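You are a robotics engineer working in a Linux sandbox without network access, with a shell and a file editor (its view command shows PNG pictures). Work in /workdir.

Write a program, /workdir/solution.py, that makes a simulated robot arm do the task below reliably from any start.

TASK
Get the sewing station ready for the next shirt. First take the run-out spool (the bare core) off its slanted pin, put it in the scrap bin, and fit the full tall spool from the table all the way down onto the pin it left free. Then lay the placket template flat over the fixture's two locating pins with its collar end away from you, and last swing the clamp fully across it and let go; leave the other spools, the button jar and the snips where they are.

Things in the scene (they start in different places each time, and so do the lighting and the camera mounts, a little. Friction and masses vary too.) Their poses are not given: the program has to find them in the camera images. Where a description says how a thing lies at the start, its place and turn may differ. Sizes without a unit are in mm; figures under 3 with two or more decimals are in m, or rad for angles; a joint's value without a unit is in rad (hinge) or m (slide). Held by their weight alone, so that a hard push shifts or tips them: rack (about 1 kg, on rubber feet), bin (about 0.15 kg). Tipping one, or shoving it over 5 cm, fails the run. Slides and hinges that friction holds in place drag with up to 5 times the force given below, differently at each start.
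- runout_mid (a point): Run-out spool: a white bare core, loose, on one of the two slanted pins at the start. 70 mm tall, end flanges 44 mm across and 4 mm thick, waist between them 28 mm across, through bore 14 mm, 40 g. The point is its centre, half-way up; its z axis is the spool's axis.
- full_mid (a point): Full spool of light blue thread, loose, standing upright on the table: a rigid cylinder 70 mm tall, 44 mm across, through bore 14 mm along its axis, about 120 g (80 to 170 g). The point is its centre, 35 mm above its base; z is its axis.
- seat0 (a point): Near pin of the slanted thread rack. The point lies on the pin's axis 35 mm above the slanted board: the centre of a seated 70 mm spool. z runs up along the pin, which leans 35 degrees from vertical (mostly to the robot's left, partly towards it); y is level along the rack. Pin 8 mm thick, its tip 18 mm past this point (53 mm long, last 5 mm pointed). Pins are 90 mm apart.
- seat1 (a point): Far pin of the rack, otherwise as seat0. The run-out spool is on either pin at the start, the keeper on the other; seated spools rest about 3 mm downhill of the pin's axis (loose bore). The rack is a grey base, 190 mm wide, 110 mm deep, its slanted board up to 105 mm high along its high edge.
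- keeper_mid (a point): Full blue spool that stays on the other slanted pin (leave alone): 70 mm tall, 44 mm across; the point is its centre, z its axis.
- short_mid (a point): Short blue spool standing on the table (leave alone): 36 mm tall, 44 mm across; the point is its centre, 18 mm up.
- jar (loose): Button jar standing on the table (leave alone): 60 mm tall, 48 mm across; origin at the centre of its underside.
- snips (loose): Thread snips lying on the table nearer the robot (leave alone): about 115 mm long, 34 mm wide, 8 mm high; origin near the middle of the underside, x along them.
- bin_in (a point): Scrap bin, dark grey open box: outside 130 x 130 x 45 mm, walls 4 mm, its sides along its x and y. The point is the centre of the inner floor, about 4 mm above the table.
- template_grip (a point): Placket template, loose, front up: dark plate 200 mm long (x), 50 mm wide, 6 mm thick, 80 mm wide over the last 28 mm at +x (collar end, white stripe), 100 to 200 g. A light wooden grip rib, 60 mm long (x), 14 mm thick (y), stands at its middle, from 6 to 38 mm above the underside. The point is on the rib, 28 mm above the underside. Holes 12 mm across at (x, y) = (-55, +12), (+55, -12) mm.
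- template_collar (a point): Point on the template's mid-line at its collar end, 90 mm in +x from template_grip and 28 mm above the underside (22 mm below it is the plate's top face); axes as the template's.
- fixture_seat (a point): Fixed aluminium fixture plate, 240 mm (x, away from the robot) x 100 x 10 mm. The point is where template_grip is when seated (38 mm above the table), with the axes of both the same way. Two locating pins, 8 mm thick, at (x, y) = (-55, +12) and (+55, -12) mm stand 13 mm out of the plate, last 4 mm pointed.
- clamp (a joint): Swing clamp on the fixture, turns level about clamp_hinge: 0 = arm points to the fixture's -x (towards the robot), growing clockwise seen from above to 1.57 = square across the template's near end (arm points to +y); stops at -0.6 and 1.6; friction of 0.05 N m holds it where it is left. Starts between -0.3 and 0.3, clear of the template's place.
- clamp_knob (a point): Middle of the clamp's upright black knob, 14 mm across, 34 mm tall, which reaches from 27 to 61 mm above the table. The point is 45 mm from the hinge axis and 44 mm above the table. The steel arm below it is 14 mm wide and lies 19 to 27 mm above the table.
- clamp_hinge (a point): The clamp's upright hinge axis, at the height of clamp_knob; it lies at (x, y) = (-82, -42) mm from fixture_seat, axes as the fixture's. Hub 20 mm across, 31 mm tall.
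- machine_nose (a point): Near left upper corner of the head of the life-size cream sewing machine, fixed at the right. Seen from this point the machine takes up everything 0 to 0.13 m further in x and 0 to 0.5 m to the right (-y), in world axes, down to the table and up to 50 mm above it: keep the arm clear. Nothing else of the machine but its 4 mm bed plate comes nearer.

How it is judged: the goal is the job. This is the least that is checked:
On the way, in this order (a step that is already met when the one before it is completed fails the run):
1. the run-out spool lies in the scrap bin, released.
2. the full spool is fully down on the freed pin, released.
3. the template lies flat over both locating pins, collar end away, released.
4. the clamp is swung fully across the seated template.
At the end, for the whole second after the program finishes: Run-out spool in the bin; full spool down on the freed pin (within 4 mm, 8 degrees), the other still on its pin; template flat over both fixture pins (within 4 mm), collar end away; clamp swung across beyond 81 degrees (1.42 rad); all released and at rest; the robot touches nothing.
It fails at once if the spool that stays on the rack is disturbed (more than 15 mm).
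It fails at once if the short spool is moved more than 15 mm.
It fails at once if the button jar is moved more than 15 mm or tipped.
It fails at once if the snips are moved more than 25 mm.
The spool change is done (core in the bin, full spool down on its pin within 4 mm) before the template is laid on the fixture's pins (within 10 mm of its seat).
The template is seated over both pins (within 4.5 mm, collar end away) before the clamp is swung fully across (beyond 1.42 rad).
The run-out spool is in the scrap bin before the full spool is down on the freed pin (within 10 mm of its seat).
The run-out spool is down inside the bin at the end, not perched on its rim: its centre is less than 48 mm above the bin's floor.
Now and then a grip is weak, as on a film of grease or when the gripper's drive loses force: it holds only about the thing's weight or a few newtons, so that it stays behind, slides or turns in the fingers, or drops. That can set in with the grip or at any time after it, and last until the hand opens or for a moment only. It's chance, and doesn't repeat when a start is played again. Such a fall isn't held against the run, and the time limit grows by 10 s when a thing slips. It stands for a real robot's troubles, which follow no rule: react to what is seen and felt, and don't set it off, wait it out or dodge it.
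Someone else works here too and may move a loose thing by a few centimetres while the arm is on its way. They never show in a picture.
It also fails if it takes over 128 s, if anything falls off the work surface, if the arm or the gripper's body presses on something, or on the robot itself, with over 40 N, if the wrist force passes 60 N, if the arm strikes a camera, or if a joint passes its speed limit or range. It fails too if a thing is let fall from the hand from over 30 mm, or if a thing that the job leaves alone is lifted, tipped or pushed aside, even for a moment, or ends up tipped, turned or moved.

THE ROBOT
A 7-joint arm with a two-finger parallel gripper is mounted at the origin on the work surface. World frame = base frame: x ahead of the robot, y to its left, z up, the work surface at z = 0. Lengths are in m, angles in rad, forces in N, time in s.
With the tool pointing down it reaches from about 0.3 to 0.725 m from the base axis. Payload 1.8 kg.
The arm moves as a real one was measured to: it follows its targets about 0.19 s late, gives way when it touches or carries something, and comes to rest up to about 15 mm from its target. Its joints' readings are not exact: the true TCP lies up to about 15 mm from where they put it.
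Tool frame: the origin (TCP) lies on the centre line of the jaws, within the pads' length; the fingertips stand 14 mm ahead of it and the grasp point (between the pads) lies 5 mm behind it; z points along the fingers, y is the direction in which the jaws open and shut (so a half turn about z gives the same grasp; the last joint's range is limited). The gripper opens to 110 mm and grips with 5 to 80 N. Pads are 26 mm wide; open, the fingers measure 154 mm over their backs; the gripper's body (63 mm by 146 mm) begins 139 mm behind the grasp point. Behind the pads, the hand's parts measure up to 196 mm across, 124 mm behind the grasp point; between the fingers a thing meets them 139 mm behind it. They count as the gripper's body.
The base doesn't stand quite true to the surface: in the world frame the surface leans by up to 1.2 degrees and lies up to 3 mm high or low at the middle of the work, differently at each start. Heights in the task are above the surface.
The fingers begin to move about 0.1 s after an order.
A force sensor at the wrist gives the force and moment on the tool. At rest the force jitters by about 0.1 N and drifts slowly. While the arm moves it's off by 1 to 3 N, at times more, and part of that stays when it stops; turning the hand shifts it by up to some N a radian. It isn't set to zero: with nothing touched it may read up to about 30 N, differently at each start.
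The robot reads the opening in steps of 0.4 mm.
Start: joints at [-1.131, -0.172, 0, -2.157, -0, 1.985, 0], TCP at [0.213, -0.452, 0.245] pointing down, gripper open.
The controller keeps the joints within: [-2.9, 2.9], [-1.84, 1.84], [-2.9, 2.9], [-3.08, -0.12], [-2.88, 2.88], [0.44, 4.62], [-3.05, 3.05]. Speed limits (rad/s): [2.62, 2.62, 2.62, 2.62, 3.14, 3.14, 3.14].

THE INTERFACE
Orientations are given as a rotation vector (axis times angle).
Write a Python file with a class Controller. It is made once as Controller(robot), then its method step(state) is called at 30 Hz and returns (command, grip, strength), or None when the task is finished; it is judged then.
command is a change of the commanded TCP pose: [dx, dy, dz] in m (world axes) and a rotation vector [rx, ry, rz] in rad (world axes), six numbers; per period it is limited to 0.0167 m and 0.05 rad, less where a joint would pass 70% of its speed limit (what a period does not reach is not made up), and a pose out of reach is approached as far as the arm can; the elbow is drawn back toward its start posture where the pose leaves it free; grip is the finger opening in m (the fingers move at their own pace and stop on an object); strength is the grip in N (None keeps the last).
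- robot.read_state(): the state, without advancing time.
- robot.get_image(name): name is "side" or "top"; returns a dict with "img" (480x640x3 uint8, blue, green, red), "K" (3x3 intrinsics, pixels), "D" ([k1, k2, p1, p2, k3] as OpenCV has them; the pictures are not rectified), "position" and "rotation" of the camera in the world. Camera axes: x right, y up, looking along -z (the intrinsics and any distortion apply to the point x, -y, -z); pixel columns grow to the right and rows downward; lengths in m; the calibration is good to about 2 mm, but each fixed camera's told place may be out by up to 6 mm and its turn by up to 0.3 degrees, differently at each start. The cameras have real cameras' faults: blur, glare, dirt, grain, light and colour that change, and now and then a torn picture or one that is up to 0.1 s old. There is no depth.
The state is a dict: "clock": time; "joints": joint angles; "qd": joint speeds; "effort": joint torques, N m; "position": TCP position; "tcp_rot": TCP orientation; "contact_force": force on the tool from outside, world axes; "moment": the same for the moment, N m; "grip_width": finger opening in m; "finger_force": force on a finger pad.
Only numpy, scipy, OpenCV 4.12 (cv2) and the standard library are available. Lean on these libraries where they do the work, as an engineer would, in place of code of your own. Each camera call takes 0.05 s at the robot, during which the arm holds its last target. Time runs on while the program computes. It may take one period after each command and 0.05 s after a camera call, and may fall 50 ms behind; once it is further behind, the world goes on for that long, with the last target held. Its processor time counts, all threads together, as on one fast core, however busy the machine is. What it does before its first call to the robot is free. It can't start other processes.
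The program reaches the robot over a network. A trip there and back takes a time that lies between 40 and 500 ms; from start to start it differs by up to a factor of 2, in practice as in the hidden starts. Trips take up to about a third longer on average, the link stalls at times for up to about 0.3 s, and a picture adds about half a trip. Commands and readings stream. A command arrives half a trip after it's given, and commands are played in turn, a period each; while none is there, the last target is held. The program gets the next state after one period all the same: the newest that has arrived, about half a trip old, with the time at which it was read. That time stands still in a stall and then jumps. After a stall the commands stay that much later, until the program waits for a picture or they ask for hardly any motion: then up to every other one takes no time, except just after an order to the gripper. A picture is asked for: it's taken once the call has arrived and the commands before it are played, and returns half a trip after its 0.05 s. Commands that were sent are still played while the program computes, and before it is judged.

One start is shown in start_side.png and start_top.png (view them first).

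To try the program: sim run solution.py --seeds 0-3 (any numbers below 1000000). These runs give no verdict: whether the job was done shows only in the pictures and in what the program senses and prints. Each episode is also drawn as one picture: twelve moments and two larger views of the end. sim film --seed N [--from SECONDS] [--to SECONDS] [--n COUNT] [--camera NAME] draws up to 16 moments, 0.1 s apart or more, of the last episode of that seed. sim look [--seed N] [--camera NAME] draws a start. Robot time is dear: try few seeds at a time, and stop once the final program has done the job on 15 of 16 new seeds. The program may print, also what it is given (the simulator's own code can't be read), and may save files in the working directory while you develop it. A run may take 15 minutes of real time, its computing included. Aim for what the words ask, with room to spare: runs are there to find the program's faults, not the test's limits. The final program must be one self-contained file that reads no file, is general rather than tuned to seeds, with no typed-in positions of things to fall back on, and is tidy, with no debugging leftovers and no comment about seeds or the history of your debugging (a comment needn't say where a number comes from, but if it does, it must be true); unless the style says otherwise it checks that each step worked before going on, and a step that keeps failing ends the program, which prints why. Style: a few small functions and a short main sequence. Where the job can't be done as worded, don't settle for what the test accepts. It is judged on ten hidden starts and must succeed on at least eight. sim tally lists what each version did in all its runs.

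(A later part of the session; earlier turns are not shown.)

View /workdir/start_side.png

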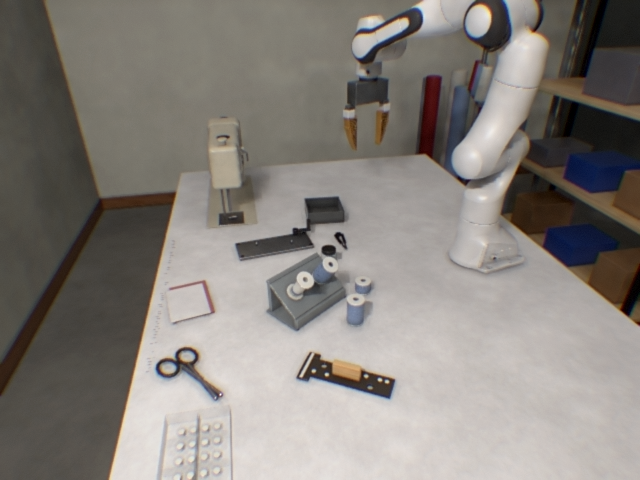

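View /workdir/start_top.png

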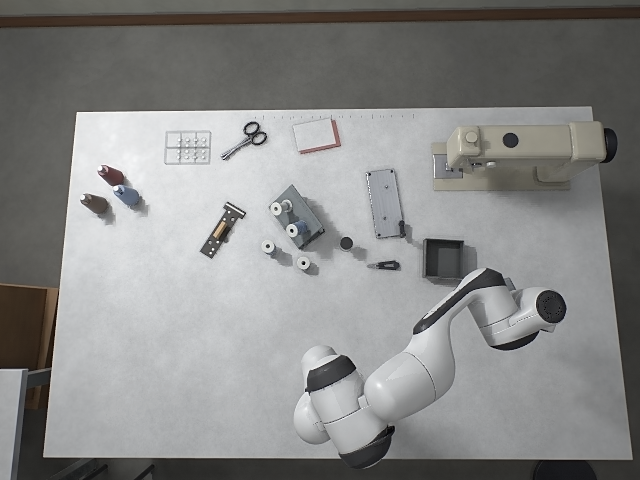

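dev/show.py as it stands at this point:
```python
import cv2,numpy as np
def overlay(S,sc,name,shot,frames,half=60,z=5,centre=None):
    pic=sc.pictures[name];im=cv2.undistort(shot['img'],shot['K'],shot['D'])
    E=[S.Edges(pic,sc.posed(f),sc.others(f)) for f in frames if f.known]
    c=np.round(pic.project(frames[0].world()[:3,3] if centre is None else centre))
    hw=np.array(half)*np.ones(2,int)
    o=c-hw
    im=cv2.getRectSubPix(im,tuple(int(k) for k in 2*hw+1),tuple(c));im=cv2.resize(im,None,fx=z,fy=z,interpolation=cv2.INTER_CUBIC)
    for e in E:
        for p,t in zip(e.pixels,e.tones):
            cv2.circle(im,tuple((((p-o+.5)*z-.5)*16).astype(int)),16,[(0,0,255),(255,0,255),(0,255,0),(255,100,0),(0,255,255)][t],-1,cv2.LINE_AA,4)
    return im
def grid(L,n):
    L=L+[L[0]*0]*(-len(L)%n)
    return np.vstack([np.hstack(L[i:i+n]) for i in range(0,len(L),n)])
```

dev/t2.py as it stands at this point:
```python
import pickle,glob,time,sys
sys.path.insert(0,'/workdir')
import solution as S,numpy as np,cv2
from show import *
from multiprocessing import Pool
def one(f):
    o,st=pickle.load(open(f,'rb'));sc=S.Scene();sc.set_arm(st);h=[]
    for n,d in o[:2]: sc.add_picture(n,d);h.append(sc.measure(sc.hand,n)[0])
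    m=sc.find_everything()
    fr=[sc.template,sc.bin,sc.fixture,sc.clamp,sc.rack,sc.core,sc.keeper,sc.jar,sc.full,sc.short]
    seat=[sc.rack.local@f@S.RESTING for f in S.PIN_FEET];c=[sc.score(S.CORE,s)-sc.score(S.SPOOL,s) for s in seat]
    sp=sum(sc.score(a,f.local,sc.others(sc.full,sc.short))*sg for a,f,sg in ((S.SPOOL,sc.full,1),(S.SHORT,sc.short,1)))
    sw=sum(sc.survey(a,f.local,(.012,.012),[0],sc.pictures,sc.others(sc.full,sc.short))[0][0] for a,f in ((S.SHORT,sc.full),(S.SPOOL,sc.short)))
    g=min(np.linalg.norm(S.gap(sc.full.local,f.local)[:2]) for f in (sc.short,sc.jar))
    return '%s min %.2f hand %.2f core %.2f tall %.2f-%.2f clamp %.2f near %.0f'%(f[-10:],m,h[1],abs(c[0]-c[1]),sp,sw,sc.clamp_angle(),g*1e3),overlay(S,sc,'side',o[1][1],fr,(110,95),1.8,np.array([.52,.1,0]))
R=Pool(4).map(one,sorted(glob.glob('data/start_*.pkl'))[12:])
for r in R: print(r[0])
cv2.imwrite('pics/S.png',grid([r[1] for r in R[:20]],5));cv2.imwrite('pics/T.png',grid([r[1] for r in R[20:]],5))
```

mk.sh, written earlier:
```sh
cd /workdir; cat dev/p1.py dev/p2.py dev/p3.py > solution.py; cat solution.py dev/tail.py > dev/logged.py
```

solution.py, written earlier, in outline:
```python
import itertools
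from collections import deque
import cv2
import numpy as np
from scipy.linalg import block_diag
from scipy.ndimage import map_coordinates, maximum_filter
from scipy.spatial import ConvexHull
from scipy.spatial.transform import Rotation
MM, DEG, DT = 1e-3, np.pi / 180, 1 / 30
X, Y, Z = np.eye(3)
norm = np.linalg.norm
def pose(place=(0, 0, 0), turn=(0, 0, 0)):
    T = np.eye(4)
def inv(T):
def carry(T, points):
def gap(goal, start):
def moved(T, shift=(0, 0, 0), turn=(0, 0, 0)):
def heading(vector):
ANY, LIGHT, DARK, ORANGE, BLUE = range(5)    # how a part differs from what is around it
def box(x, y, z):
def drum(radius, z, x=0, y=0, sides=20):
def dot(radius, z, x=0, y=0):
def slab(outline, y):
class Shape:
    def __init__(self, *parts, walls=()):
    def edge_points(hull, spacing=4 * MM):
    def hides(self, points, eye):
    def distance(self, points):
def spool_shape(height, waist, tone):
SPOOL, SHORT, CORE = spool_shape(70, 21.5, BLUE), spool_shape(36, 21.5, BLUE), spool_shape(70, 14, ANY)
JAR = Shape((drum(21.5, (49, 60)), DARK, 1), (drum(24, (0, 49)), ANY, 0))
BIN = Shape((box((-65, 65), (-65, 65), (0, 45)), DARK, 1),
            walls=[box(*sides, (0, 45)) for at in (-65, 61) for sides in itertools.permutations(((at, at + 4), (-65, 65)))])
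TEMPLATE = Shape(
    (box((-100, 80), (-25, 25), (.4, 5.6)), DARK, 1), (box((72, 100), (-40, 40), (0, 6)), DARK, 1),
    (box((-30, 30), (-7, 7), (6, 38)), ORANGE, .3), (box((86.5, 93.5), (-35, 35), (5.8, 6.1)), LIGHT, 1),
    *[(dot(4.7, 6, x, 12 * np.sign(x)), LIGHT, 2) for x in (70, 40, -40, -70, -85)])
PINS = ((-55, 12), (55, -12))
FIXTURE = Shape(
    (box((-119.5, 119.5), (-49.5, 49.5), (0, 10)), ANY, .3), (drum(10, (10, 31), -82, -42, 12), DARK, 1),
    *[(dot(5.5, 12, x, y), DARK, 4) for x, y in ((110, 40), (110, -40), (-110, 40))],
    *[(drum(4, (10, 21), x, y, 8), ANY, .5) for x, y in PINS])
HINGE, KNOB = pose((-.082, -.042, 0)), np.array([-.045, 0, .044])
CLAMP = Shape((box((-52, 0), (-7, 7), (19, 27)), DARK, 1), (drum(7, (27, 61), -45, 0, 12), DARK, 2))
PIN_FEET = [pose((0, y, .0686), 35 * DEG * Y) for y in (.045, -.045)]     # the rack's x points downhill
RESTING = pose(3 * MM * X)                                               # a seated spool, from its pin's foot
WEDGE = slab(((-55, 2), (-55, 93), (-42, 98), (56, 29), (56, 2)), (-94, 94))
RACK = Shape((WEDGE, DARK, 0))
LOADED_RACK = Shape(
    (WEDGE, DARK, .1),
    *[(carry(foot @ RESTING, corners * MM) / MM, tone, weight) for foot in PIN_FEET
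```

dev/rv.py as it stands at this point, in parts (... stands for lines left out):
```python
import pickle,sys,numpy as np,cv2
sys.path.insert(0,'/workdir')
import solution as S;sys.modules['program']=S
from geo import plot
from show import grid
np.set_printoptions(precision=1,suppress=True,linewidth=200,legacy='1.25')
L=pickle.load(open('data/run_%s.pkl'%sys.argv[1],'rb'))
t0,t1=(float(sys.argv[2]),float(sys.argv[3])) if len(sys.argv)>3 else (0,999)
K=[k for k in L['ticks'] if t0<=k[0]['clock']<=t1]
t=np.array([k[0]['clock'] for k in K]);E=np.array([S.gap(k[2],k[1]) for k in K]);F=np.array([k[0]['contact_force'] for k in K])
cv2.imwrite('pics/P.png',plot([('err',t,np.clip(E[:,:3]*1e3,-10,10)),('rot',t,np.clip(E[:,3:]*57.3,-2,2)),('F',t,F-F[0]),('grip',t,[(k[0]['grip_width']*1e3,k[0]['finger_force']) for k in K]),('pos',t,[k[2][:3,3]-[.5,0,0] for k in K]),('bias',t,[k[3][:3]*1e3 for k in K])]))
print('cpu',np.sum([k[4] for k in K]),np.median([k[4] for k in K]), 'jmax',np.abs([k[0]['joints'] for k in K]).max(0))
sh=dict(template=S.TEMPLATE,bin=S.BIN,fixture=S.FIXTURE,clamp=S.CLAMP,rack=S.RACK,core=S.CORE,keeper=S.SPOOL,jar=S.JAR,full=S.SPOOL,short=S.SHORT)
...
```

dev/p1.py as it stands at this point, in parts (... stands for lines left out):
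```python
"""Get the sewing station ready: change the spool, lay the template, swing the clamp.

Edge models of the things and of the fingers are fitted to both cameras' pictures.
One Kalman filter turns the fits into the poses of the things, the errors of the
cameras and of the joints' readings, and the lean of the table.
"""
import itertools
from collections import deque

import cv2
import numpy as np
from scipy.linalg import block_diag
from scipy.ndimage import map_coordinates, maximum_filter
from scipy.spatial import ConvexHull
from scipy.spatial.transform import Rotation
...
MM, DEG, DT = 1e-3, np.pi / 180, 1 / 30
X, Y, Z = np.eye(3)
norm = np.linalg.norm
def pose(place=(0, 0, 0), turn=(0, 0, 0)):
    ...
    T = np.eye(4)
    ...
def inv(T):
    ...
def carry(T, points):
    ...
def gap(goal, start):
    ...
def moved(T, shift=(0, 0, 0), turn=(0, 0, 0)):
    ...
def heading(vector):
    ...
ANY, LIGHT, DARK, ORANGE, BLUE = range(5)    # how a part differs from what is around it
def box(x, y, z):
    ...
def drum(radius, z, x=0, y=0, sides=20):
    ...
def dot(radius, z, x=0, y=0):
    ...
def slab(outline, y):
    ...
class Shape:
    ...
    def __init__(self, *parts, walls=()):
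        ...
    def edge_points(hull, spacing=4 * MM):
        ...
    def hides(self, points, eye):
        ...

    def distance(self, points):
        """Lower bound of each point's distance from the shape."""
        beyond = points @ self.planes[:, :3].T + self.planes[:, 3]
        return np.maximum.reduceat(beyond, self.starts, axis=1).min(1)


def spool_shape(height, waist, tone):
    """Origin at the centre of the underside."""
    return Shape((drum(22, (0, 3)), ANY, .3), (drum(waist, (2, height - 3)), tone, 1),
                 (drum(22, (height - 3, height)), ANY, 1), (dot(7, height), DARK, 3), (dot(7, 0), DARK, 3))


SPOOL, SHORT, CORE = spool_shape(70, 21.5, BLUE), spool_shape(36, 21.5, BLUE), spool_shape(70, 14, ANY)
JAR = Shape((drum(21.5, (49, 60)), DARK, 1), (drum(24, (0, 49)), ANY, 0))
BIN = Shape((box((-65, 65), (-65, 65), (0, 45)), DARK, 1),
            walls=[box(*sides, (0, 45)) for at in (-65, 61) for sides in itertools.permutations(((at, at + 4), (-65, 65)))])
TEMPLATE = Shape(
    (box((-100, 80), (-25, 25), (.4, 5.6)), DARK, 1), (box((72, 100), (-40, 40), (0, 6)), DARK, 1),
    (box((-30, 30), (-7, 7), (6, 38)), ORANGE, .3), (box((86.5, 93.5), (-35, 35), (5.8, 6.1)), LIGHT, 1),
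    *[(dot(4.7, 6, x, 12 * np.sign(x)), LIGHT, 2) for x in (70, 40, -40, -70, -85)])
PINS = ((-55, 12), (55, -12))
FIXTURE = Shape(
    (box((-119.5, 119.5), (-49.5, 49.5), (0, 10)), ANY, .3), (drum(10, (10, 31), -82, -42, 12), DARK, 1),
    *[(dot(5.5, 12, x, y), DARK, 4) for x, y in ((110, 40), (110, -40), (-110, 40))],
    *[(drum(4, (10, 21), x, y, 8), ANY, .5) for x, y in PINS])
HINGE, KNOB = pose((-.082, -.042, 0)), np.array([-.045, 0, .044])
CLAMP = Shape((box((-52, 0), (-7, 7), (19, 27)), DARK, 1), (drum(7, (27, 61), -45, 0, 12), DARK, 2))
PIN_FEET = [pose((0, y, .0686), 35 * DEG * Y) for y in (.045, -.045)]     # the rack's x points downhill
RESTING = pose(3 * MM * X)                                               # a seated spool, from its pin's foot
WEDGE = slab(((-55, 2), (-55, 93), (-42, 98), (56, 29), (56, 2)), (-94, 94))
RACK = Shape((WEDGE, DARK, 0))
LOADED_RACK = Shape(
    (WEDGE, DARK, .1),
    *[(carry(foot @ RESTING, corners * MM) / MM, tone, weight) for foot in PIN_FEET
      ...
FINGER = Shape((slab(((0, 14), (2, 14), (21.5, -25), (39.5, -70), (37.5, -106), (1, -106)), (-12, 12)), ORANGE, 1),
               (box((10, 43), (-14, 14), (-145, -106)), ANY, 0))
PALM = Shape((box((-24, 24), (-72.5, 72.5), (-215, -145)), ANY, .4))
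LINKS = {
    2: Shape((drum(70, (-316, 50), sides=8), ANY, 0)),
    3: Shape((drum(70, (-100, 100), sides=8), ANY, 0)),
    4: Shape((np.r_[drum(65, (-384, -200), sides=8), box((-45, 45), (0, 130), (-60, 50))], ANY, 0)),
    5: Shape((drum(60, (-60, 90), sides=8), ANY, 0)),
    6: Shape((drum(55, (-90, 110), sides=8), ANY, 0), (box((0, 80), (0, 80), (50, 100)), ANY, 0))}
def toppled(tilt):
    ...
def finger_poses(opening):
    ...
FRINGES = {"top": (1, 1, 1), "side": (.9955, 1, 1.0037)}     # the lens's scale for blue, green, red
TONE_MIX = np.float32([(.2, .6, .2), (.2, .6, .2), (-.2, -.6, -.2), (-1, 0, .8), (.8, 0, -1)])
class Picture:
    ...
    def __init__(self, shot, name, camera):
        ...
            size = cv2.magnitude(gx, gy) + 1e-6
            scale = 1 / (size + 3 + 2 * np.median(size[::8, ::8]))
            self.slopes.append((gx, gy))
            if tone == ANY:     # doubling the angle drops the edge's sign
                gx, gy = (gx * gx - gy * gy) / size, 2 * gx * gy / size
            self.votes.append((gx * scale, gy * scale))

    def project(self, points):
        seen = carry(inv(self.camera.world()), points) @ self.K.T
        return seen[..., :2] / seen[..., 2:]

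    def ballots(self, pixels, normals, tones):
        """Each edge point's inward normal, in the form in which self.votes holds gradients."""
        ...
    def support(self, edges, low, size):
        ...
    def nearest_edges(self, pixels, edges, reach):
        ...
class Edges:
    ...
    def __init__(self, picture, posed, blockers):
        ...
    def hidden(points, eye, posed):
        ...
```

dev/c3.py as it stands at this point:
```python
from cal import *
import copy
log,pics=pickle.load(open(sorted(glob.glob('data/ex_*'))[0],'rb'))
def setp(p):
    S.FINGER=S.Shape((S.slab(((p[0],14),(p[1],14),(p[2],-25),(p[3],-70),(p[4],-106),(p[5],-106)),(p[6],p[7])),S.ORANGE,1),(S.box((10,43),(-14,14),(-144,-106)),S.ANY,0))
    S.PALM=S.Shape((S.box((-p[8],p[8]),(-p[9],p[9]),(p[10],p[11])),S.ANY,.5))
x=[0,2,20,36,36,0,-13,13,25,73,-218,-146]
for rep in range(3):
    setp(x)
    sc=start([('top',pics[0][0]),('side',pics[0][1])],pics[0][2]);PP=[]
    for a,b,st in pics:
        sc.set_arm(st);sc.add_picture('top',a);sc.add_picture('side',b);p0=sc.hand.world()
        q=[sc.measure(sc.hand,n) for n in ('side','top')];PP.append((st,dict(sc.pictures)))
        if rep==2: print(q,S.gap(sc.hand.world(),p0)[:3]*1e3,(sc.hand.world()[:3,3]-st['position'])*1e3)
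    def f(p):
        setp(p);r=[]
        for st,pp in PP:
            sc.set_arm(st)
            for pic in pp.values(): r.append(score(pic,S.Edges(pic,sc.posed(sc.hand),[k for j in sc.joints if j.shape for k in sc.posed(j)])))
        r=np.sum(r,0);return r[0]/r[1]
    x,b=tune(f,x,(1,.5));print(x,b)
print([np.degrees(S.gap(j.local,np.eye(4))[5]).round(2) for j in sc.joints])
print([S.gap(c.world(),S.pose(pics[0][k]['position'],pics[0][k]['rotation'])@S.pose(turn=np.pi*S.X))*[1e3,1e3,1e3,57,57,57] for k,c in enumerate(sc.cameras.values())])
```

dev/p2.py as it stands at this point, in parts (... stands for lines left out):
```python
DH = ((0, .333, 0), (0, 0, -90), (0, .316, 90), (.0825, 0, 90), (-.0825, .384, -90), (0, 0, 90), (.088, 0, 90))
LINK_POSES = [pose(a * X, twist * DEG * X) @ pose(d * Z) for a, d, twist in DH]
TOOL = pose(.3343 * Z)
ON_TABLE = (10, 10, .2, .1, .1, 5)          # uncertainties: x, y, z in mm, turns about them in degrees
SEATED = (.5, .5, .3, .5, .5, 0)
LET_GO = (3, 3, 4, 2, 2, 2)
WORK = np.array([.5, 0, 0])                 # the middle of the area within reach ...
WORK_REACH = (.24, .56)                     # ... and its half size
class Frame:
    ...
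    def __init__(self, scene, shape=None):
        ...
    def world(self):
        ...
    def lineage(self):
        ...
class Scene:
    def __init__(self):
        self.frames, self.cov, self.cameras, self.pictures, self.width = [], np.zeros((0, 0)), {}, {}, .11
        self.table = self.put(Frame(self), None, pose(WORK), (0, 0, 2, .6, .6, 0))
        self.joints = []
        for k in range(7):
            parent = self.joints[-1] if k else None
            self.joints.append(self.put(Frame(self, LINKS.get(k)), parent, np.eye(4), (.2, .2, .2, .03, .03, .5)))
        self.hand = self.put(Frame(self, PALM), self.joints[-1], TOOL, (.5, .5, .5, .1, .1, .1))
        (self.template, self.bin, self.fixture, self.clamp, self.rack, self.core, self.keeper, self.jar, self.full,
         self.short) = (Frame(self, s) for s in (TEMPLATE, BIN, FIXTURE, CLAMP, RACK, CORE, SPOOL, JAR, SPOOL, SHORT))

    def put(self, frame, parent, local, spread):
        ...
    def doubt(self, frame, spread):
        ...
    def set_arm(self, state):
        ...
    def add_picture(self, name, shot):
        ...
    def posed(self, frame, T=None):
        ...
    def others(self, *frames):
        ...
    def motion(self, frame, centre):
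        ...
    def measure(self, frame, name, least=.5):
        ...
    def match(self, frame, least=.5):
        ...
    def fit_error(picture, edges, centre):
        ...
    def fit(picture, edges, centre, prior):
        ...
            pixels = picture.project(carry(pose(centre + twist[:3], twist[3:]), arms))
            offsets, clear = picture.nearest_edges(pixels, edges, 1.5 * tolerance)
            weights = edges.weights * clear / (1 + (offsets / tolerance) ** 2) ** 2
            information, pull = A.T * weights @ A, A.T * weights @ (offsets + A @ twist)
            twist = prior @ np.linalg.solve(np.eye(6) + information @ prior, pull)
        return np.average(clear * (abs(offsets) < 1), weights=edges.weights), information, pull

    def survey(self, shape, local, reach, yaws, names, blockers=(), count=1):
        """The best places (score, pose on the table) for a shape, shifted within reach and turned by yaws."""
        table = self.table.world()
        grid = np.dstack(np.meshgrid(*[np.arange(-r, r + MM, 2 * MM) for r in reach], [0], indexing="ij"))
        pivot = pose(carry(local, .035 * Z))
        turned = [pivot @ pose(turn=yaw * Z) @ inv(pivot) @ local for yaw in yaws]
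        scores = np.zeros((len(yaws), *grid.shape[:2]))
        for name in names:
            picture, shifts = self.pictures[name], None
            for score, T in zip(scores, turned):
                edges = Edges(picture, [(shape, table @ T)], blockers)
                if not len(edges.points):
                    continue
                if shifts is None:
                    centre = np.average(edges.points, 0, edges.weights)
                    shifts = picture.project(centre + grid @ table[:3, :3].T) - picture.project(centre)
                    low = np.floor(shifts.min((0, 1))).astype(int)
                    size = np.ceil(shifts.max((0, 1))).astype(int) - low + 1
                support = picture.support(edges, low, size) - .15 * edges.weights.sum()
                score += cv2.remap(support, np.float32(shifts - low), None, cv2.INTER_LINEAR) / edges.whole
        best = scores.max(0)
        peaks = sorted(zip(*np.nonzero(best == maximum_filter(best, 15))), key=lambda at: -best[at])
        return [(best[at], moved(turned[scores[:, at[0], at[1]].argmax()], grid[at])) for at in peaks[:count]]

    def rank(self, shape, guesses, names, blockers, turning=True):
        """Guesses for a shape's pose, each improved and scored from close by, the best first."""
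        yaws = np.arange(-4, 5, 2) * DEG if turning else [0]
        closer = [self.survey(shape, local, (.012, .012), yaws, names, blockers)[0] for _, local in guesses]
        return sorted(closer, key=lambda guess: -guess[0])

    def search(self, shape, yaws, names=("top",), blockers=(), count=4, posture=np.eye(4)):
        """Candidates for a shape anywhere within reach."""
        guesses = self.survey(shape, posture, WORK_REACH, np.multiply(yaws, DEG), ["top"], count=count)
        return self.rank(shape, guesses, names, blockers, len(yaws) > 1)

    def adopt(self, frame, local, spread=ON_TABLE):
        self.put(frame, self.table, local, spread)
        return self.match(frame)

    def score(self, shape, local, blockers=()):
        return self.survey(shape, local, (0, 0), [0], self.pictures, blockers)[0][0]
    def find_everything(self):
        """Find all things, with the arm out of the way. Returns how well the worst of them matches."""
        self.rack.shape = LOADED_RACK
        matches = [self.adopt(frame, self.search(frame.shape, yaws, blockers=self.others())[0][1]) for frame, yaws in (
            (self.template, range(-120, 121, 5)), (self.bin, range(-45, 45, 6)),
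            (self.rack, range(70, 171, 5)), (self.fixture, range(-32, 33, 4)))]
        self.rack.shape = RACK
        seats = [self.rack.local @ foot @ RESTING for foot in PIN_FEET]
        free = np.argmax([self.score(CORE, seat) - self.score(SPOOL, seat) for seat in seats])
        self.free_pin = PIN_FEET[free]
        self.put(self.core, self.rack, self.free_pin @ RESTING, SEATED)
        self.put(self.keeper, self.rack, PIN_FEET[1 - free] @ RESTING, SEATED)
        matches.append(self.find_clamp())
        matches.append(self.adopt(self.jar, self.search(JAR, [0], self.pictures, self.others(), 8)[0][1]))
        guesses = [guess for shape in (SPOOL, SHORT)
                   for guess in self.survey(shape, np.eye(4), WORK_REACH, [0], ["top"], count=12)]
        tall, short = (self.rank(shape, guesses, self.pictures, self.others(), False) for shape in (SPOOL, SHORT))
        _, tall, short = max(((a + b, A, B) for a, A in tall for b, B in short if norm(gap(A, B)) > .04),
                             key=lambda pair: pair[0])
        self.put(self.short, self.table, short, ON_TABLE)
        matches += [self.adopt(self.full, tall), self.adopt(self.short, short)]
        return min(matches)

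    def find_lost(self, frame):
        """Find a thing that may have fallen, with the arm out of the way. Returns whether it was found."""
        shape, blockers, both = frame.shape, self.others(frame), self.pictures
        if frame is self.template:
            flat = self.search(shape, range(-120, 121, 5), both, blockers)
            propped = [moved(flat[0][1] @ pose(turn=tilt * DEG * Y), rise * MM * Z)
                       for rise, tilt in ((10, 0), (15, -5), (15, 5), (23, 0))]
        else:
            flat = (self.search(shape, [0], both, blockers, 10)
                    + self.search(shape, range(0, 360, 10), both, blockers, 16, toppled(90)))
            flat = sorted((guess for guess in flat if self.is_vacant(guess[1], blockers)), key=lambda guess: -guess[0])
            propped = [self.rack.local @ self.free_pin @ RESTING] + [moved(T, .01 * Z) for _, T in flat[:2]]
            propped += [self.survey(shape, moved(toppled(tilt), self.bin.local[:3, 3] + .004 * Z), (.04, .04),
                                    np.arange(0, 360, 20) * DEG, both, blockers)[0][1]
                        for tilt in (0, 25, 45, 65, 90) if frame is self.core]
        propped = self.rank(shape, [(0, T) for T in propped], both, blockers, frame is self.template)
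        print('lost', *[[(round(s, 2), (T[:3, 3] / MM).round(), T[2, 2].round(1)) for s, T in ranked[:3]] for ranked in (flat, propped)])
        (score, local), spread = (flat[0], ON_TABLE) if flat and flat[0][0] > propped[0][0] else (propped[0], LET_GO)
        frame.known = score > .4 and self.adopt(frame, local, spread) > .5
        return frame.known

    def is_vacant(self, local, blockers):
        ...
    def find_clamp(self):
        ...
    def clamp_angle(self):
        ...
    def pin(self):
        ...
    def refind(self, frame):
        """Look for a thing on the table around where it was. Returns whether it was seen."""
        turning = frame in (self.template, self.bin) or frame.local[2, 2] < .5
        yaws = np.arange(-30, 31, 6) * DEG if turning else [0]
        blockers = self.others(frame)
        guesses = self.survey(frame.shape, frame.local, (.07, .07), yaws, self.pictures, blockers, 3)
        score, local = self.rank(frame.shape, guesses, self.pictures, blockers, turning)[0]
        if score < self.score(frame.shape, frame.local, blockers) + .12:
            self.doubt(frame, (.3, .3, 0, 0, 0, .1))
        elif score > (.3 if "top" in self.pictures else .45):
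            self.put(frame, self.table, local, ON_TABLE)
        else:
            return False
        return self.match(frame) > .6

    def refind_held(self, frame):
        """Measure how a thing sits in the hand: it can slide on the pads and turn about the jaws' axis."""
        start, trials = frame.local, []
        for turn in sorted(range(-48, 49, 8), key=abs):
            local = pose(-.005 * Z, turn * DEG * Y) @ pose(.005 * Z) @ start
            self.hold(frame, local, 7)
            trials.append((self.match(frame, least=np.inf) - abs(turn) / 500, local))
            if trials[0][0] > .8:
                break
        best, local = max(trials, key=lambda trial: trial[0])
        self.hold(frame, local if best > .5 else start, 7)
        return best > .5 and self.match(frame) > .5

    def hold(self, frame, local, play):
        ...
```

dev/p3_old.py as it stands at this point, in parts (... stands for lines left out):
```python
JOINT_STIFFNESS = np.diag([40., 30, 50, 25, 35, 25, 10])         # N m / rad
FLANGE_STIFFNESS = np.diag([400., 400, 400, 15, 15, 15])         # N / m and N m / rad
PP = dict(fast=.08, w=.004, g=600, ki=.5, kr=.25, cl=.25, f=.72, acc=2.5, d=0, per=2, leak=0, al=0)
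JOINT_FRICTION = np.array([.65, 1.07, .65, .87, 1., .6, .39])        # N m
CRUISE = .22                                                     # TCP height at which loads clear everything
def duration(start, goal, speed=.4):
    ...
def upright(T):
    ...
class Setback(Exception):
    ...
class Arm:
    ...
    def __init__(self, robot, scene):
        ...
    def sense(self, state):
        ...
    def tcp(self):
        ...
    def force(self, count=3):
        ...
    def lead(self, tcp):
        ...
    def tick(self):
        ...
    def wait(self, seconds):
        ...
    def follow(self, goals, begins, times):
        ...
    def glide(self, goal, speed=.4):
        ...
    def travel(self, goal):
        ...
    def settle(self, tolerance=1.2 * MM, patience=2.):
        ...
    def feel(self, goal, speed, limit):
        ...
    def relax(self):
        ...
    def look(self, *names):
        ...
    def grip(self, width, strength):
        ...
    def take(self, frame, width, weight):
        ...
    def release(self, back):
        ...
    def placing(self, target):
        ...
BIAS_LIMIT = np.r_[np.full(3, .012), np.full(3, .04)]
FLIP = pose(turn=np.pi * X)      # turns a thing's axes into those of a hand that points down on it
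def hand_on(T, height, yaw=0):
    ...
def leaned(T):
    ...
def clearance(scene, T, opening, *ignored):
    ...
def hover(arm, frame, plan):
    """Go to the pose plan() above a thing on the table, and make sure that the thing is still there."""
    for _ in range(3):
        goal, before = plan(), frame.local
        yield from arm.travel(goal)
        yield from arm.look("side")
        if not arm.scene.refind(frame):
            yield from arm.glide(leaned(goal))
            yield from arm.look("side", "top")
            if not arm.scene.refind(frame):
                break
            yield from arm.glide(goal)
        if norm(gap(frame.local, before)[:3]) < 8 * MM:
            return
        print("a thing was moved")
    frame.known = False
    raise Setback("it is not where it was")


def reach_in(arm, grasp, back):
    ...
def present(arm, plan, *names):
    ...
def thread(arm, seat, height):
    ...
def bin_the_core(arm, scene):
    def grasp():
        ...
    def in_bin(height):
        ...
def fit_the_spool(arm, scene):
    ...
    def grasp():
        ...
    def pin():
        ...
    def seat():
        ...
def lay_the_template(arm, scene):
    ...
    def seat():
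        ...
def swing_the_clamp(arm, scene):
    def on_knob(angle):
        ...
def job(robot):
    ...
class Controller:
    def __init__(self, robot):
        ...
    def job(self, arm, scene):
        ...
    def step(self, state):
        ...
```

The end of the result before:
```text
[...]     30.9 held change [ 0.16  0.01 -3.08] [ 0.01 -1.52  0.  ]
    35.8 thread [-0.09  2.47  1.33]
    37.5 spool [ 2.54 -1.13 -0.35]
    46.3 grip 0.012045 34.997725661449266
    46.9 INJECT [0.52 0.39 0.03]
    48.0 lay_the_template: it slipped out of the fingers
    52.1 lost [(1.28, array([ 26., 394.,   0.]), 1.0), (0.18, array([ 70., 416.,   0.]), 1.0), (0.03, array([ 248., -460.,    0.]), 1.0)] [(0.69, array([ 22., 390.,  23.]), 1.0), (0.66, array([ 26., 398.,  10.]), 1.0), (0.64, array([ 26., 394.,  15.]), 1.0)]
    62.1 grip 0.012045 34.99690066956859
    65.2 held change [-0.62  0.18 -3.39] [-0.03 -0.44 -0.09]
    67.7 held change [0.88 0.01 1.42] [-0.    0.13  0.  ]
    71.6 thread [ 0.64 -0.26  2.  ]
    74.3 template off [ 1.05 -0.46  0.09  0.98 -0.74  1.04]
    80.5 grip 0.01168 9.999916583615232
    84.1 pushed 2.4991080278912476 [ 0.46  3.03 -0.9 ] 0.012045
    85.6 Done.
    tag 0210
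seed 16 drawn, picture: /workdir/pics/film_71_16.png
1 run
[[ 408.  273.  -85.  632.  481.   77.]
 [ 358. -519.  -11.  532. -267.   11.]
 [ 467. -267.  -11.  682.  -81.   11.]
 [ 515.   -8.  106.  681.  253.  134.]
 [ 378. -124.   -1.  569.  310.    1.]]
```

```bash
cd /workdir; sim film --seed 14 --from 12.5 --to 17 --n 12; sim film --seed 15 --from 38 --to 60 --n 16; python3 dev/rv.py 2892 30 67
```

View /workdir/pics/film_69_14.png

View /workdir/pics/part_3_15.png

View /workdir/pics/S.png

```text
picture: /workdir/pics/part_2_14.png
picture: /workdir/pics/part_3_15.png
cpu 2.0223361499999877 0.0 jmax [1.2 0.8 0.6 2.7 1.2 2.5 2.6]
7 34.2 top 
8 34.6 side hand/s 0.40 0.96 [0. 0.] | bin/t 0.78 1.00 [-0.1  0. ] | bin/s 0.83 0.90 [-0.  0.] | jar/t 0.98 1.00 [0.2 0. ] | jar/s 0.96 1.00 [-0.   0.2] | short/t 0.91 1.00 [-0.1 -0.2] | short/s 0.80 1.00 [ 0.2 -0.1] | full/t 0.67 1.00 [-1.4  0. ] | full/s 0.72 1.00 [-1.1  4.9]
9 39.9 side hand/s 0.75 0.26 [0.4 0.7] | full/s 0.69 0.29 [-0.2 -0.2]
10 54.2 side hand/s 0.73 0.88 [ 0.5 -0.7]
11 55.8 side hand/s 0.80 0.79 [-0.1  0.8]
12 56.2 top hand/t 0.78 0.50 [ 0.7 -0.1] | full/s 0.71 1.00 [-0.8 -0.4] | full/t 0.82 0.78 [-0.3 -0.2]
13 57.9 side hand/s 0.73 0.89 [ 0.1 -0.1] | full/s 0.63 0.98 [-0. -0.]
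14 64.9 side hand/s 0.68 0.73 [ 0.6 -0.3]
15 65.3 top hand/t 0.85 0.76 [0.3 0.2] | full/s 0.54 0.66 [ 0.6 -1.9] | full/t 0.87 0.78 [ 0.7 -0.2]
16 66.6 side hand/s 0.66 0.58 [0. 1.]
```

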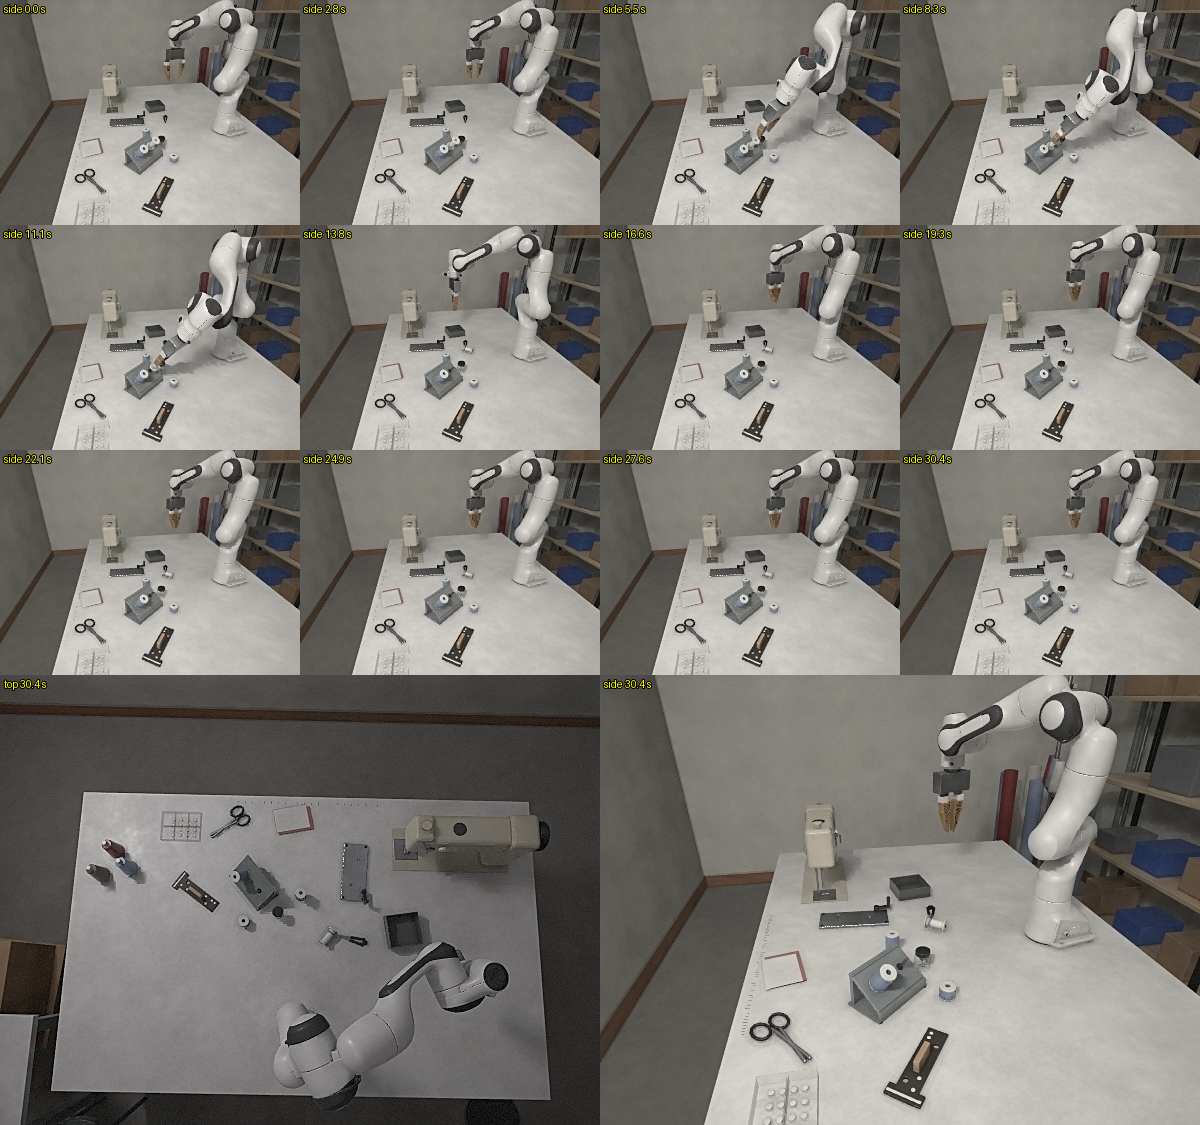

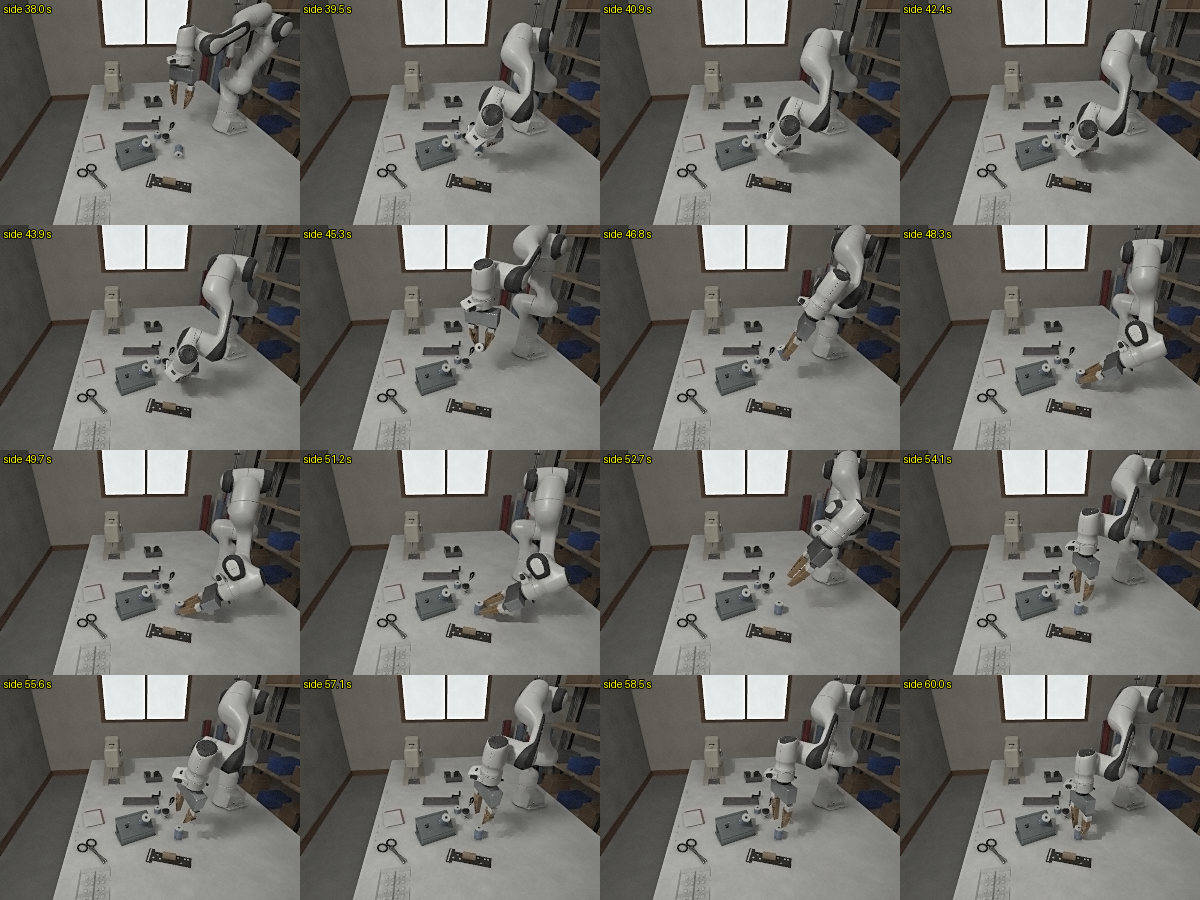

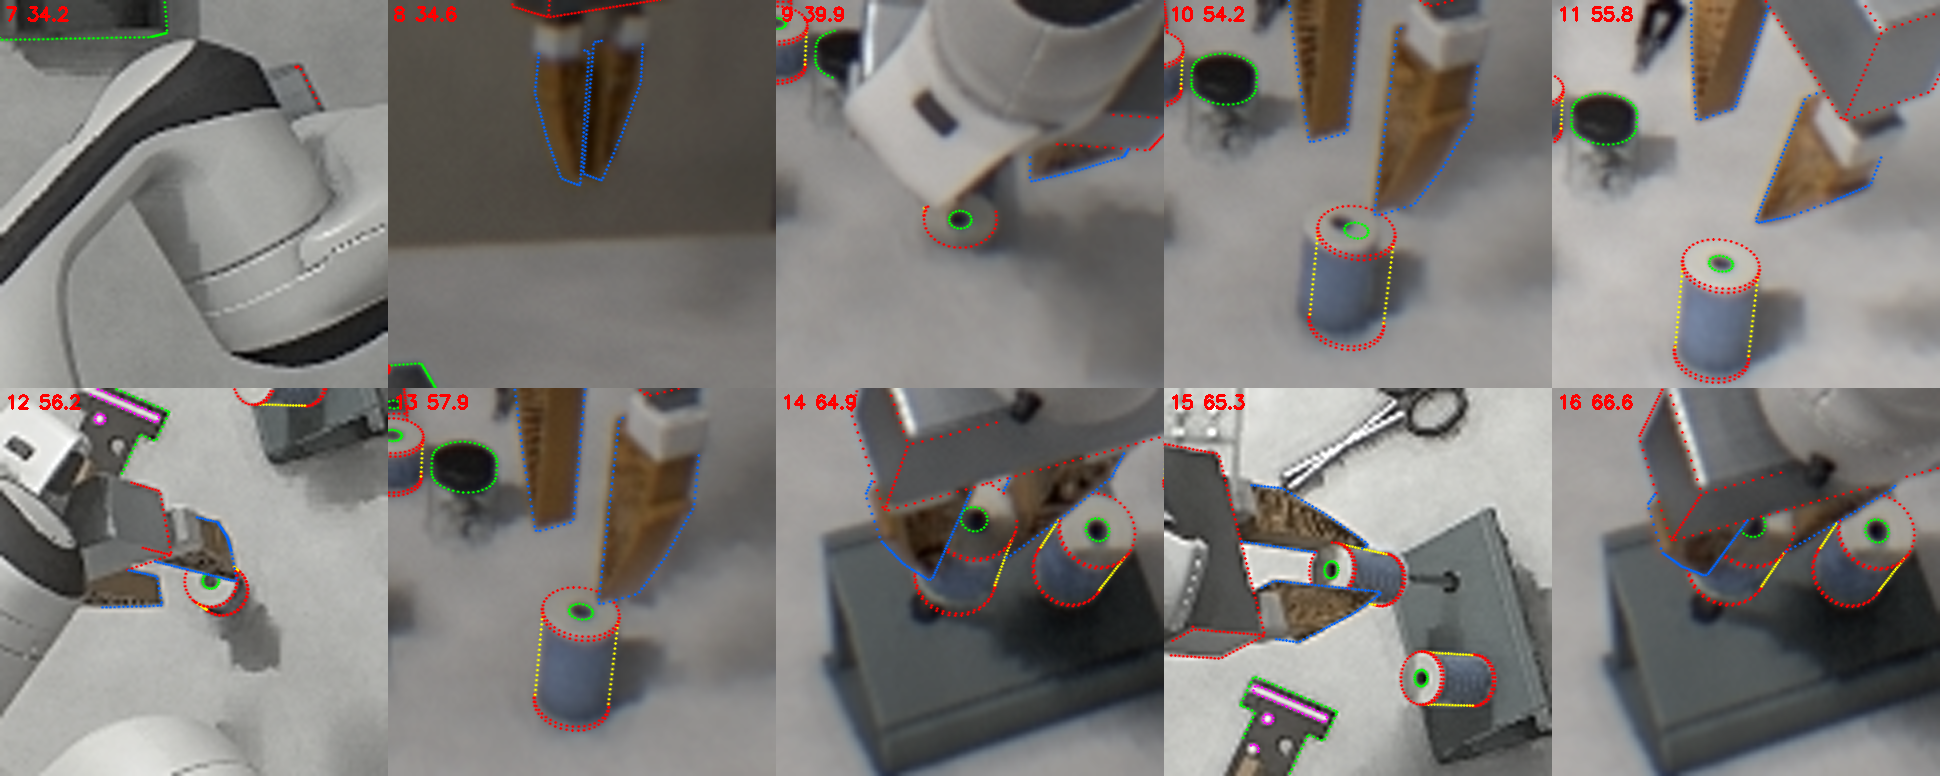

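```bash
cd /workdir; cat > dev/t4.py <<'E'
import pickle,glob,time,sys
sys.path.insert(0,'/workdir')
import solution as S,numpy as np,cv2
from show import *
np.set_printoptions(precision=2,suppress=True,linewidth=200,legacy='1.25')
L=pickle.load(open('data/run_%s.pkl'%sys.argv[1],'rb'));P=L['pics'];i=int(sys.argv[2])
sc=S.Scene();sc.set_arm(P[1][2])
for p in P[:2]: sc.add_picture(p[0],p[1])
sc.find_everything();sc.set_arm(P[i+1][2]);fr=getattr(sc,sys.argv[3]);fr.known=False
for p in P[i:i+2]: sc.add_picture(p[0],p[1])
b=sc.others()
for names in (['top'],):
    g=sc.survey(fr.shape,S.toppled(90),S.WORK_REACH,np.arange(0,180,10)*S.DEG,names,count=400)
    g=[x for x in g if sc.is_vacant(x[1],b)][:60]
    t=time.time();r=[sc.rank(fr.shape,[x],sc.pictures,b)[0] for x in g];print(time.time()-t)
    for k in np.argsort([-x[0] for x in r])[:4]: print(k,g[k][0],r[k][0],r[k][1][:3,3])
t=time.time();print(sc.find_lost(fr),time.time()-t)
if not fr.known: sc.put(fr,sc.table,max(r,key=lambda x:x[0])[1],S.ON_TABLE);print([sc.measure(fr,n) for n in sc.pictures])
cv2.imwrite('pics/S.png',np.hstack([overlay(S,sc,p[0],p[1],[fr],40,8) for p in P[i:i+2]]))
E
OMP_NUM_THREADS=1 python3 dev/t4.py 5256 4 core
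```

View /workdir/pics/S.png

```text
0.8776328563690186
34 0.08449634390378592 0.3929314425171069 [-0.12 -0.11  0.02]
14 0.12152927684016948 0.303853549099732 [-0.12 -0.12  0.02]
16 0.10910538122484446 0.29604556675491206 [ 0.17 -0.18  0.02]
18 0.10704035225334581 0.27107825244288647 [ 0.2  -0.38  0.02]
lost [(0.18, array([ 47., 522.,  22.]), 0.0), (0.11, array([-94.,  58.,   0.]), 1.0), (0.11, array([-112.,  212.,    0.]), 1.0)] [(0.23, array([-113., -350.,   24.]), 0.4), (0.23, array([ -67., -350.,   13.]), 0.9), (0.17, array([-172., -366.,   20.]), 0.7)]
False 0.7479233741760254
[(0.501223015824505, 1.0), (0.6483906736777669, 1.0)]
```

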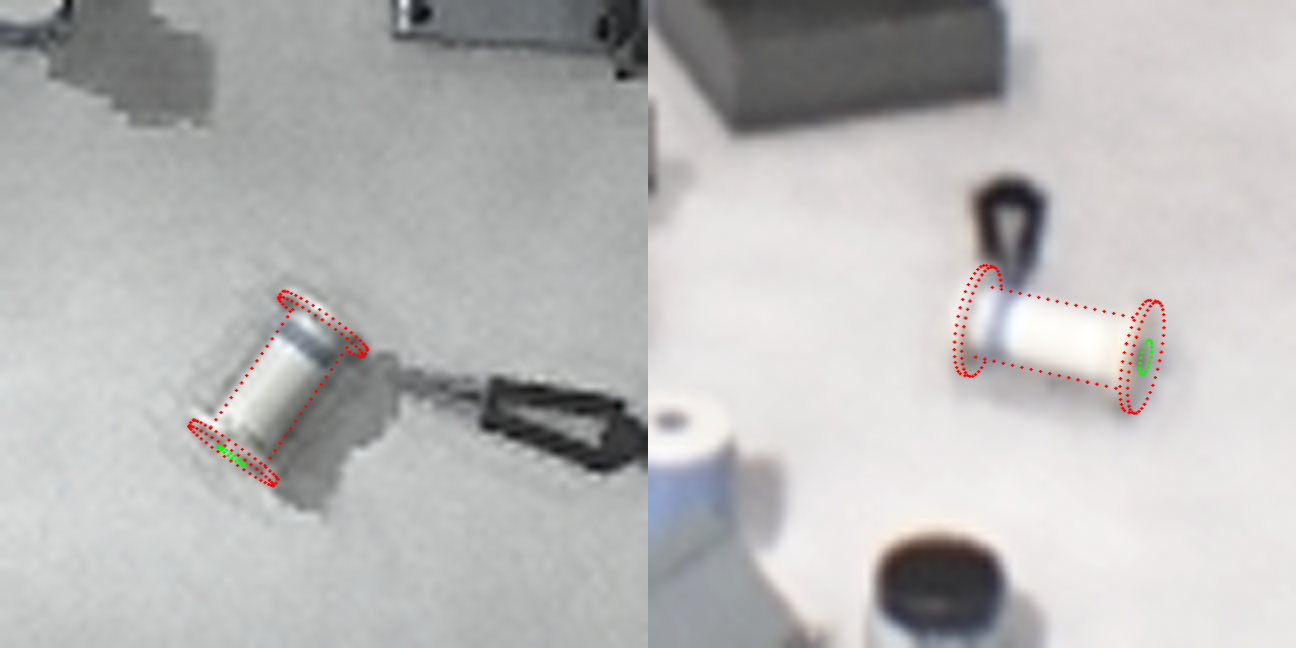

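```bash
cd /workdir; python3 - <<'E'
s=open('dev/p1.py').read()
s=s.replace("def spool_shape(height, waist, tone):","def spool_shape(height, *middle):").replace("(drum(waist, (2, height - 3)), tone, 1),\n                 (drum(22, (height - 3, height)), ANY, 1), ","*middle, (drum(22, (height - 3, height)), ANY, 1),\n                 ")
s=s.replace("SPOOL, SHORT, CORE = spool_shape(70, 21.5, BLUE), spool_shape(36, 21.5, BLUE), spool_shape(70, 14, ANY)","""SPOOL = spool_shape(70, (drum(21.5, (2, 67)), BLUE, 1))
SHORT = spool_shape(36, (drum(21.5, (2, 33)), BLUE, 1))
CORE = spool_shape(70, (drum(14, (2, 67)), ANY, 1), (drum(14.5, (7.5, 14.5)), ANY, 1))""")
s=s.replace('''    def project(self''','''    def news(self, earlier):
        """A copy in which only the edges count that an earlier picture did not have."""
        news = copy.copy(self)
        news.votes = np.subtract(self.votes, earlier.votes)
        return news

    def project(self''').replace("import itertools","import copy\nimport itertools")
open('dev/p1.py','w').write(s)
s=open('dev/p2.py').read()
# pass pictures instead of names
s=s.replace("def survey(self, shape, local, reach, yaws, names,","def survey(self, shape, local, reach, yaws, pictures,").replace('''        for name in names:
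            picture, shifts = self.pictures[name], None
''','''        for picture in pictures.values():
            shifts = None
''')
s=s.replace("def rank(self, shape, guesses, names,","def rank(self, shape, guesses, pictures,").replace("yaws, names, blockers)[0]","yaws, pictures, blockers)[0]")
a=s.index('    def search(');b=s.index('    def adopt(')
s=s[:a]+'''    def search(self, shape, yaws, pictures, count=4, posture=np.eye(4)):
        """Candidates for a shape: found anywhere within reach from above, and ranked by all the pictures."""
        guesses = self.survey(shape, posture, WORK_REACH, np.multiply(yaws, DEG), {"top": pictures["top"]}, count=count)
        return self.rank(shape, guesses, pictures, self.others(), len(yaws) > 1)

'''+s[b:]
s=s.replace("        self.rack.shape = LOADED_RACK\n",'''        self.first, top = self.pictures, {"top": self.pictures["top"]}
        for frame in self.things:
            frame.known = False
        self.rack.shape = LOADED_RACK
''').replace("self.search(frame.shape, yaws, blockers=self.others())","self.search(frame.shape, yaws, top)")
s=s.replace("self.search(JAR, [0], self.pictures, self.others(), 8)","self.search(JAR, [0], self.pictures, 8)").replace('WORK_REACH, [0], ["top"], count=12)','WORK_REACH, [0], top, count=12)')
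s=s.replace('''        (self.template, self.bin, self.fixture, self.clamp, self.rack, self.core, self.keeper, self.jar, self.full,
         self.short) = (Frame(self, s) for s in (TEMPLATE, BIN, FIXTURE, CLAMP, RACK, CORE, SPOOL, JAR, SPOOL, SHORT))''','''        self.things = [Frame(self, s) for s in (TEMPLATE, BIN, FIXTURE, CLAMP, RACK, CORE, SPOOL, JAR, SPOOL, SHORT)]
        (self.template, self.bin, self.fixture, self.clamp, self.rack,
         self.core, self.keeper, self.jar, self.full, self.short) = self.things''')
s=s.replace('''        shape, blockers, both = frame.shape, self.others(frame), self.pictures
''','''        frame.known = False
        shape, blockers, both = frame.shape, self.others(), self.pictures
''').replace("range(-120, 121, 5), both, blockers)","range(-120, 121, 5), both)")
s=s.replace('''            flat = (self.search(shape, [0], both, blockers, 10)
                    + self.search(shape, range(0, 360, 10), both, blockers, 16, toppled(90)))
''','''            news = {name: picture.news(self.first[name]) for name, picture in both.items()}
            flat = self.search(shape, [0], both, 10) + self.search(shape, range(0, 360, 10), news, 30, toppled(90))
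''')
s=s.replace("score > .4 and self.adopt(frame, local, spread) > .5","score > .3 and self.adopt(frame, local, spread) > .5").replace("return self.match(frame) > .6","return self.match(frame) > .5")
s=s.replace("self.hold(frame, local, 7)","self.hold(frame, local, 5)").replace("else start, 7)","else start, 5)").replace("abs(turn) / 500","min(abs(turn), 16) / 200")
open('dev/p2.py','w').write(s)
s=open('dev/t4.py').read()
a=s.index('for names');b=s.index('t=time.time();print(sc.find_lost')
s=s[:a]+s[b:];s=s.replace("sc.set_arm(P[i+1][2]);","sc.set_arm(P[i+1][2]);sc.pictures={};").replace("if not fr.known:","if 0:");open('dev/t4.py','w').write(s)
E
sh dev/mk.sh; for a in "5256 4 core" "5256 6 core" "5256 8 core" "2892 7 full" "6970 4 core" "9175 5 core" "4235 7 full"; do OMP_NUM_THREADS=1 python3 dev/t4.py $a; done;  OMP_NUM_THREADS=1 python3 dev/t2.py | awk '{print $3,$7}' | sort | sed -n '1,3p'; OMP_NUM_THREADS=1 python3 dev/t2.py | awk '{print $7}' | sort | head -3
```

```text
lost [(0.35, array([-125., -116.,   22.]), 0.0), (0.12, array([-112.,  212.,    0.]), 1.0), (0.1, array([-110.,  -95.,   22.]), 0.0)] [(0.18, array([ -67., -350.,   13.]), 0.9), (0.15, array([-119., -104.,   32.]), 0.0), (0.15, array([-174., -366.,   20.]), 0.7)]
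True 1.11305832862854
lost [(0.33, array([-125., -116.,   22.]), 0.0), (0.12, array([-112.,  214.,    0.]), 1.0), (0.08, array([-94.,  58.,   0.]), 1.0)] [(0.19, array([ -67., -350.,   13.]), 0.9), (0.18, array([-174., -366.,   20.]), 0.7), (0.17, array([-113., -350.,   24.]), 0.4)]
True 1.1127831935882568
lost [(0.32, array([-125., -116.,   22.]), 0.0), (0.11, array([-114.,  214.,    0.]), 1.0), (0.08, array([-94.,  58.,   0.]), 1.0)] [(0.18, array([-176., -368.,   20.]), 0.7), (0.17, array([-113., -352.,   24.]), 0.4), (0.15, array([-114.,  214.,   10.]), 1.0)]
True 1.1859345436096191
lost [(0.74, array([-134.,  184.,   22.]), 0.0), (0.46, array([ -88., -424.,    0.]), 1.0), (0.17, array([-134., -464.,    0.]), 1.0)] [(0.55, array([-132.,  192.,   32.]), 0.0), (0.47, array([ -88., -418.,   10.]), 1.0), (-0.13, array([142., 235.,  67.]), 0.8)]
True 0.7458858489990234
lost [(0.17, array([-154., -156.,    0.]), 1.0), (0.14, array([-172.,  250.,    0.]), 1.0), (-0.09, array([  8., 164.,  22.]), 0.0)] [(1.02, array([ 91., 252.,  67.]), 0.8), (0.2, array([-154., -156.,   10.]), 1.0), (0.16, array([ -88., -444.,   13.]), 0.9)]
True 1.1628718376159668
lost [(0.73, array([-110., -316.,    0.]), 1.0), (0.08, array([-214., -164.,    0.]), 1.0), (0.07, array([-48., -68.,   0.]), 1.0)] [(0.88, array([-111., -312.,    4.]), 1.0), (0.78, array([-110., -312.,   10.]), 1.0), (0.65, array([-107., -340.,   13.]), 0.9)]
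True 1.1979386806488037
lost [(1.03, array([-34.,  -4.,   0.]), 1.0), (0.39, array([-100., -432.,    0.]), 1.0), (0.28, array([ -54., -468.,   22.]), 0.0)] [(0.47, array([-34.,   0.,  10.]), 1.0), (0.42, array([-100., -426.,   10.]), 1.0), (-0.07, array([174., 184.,  67.]), 0.8)]
True 0.7974042892456055
0.65 0.40
0.66 0.37
0.67 0.27
0.26
0.27
0.27
```

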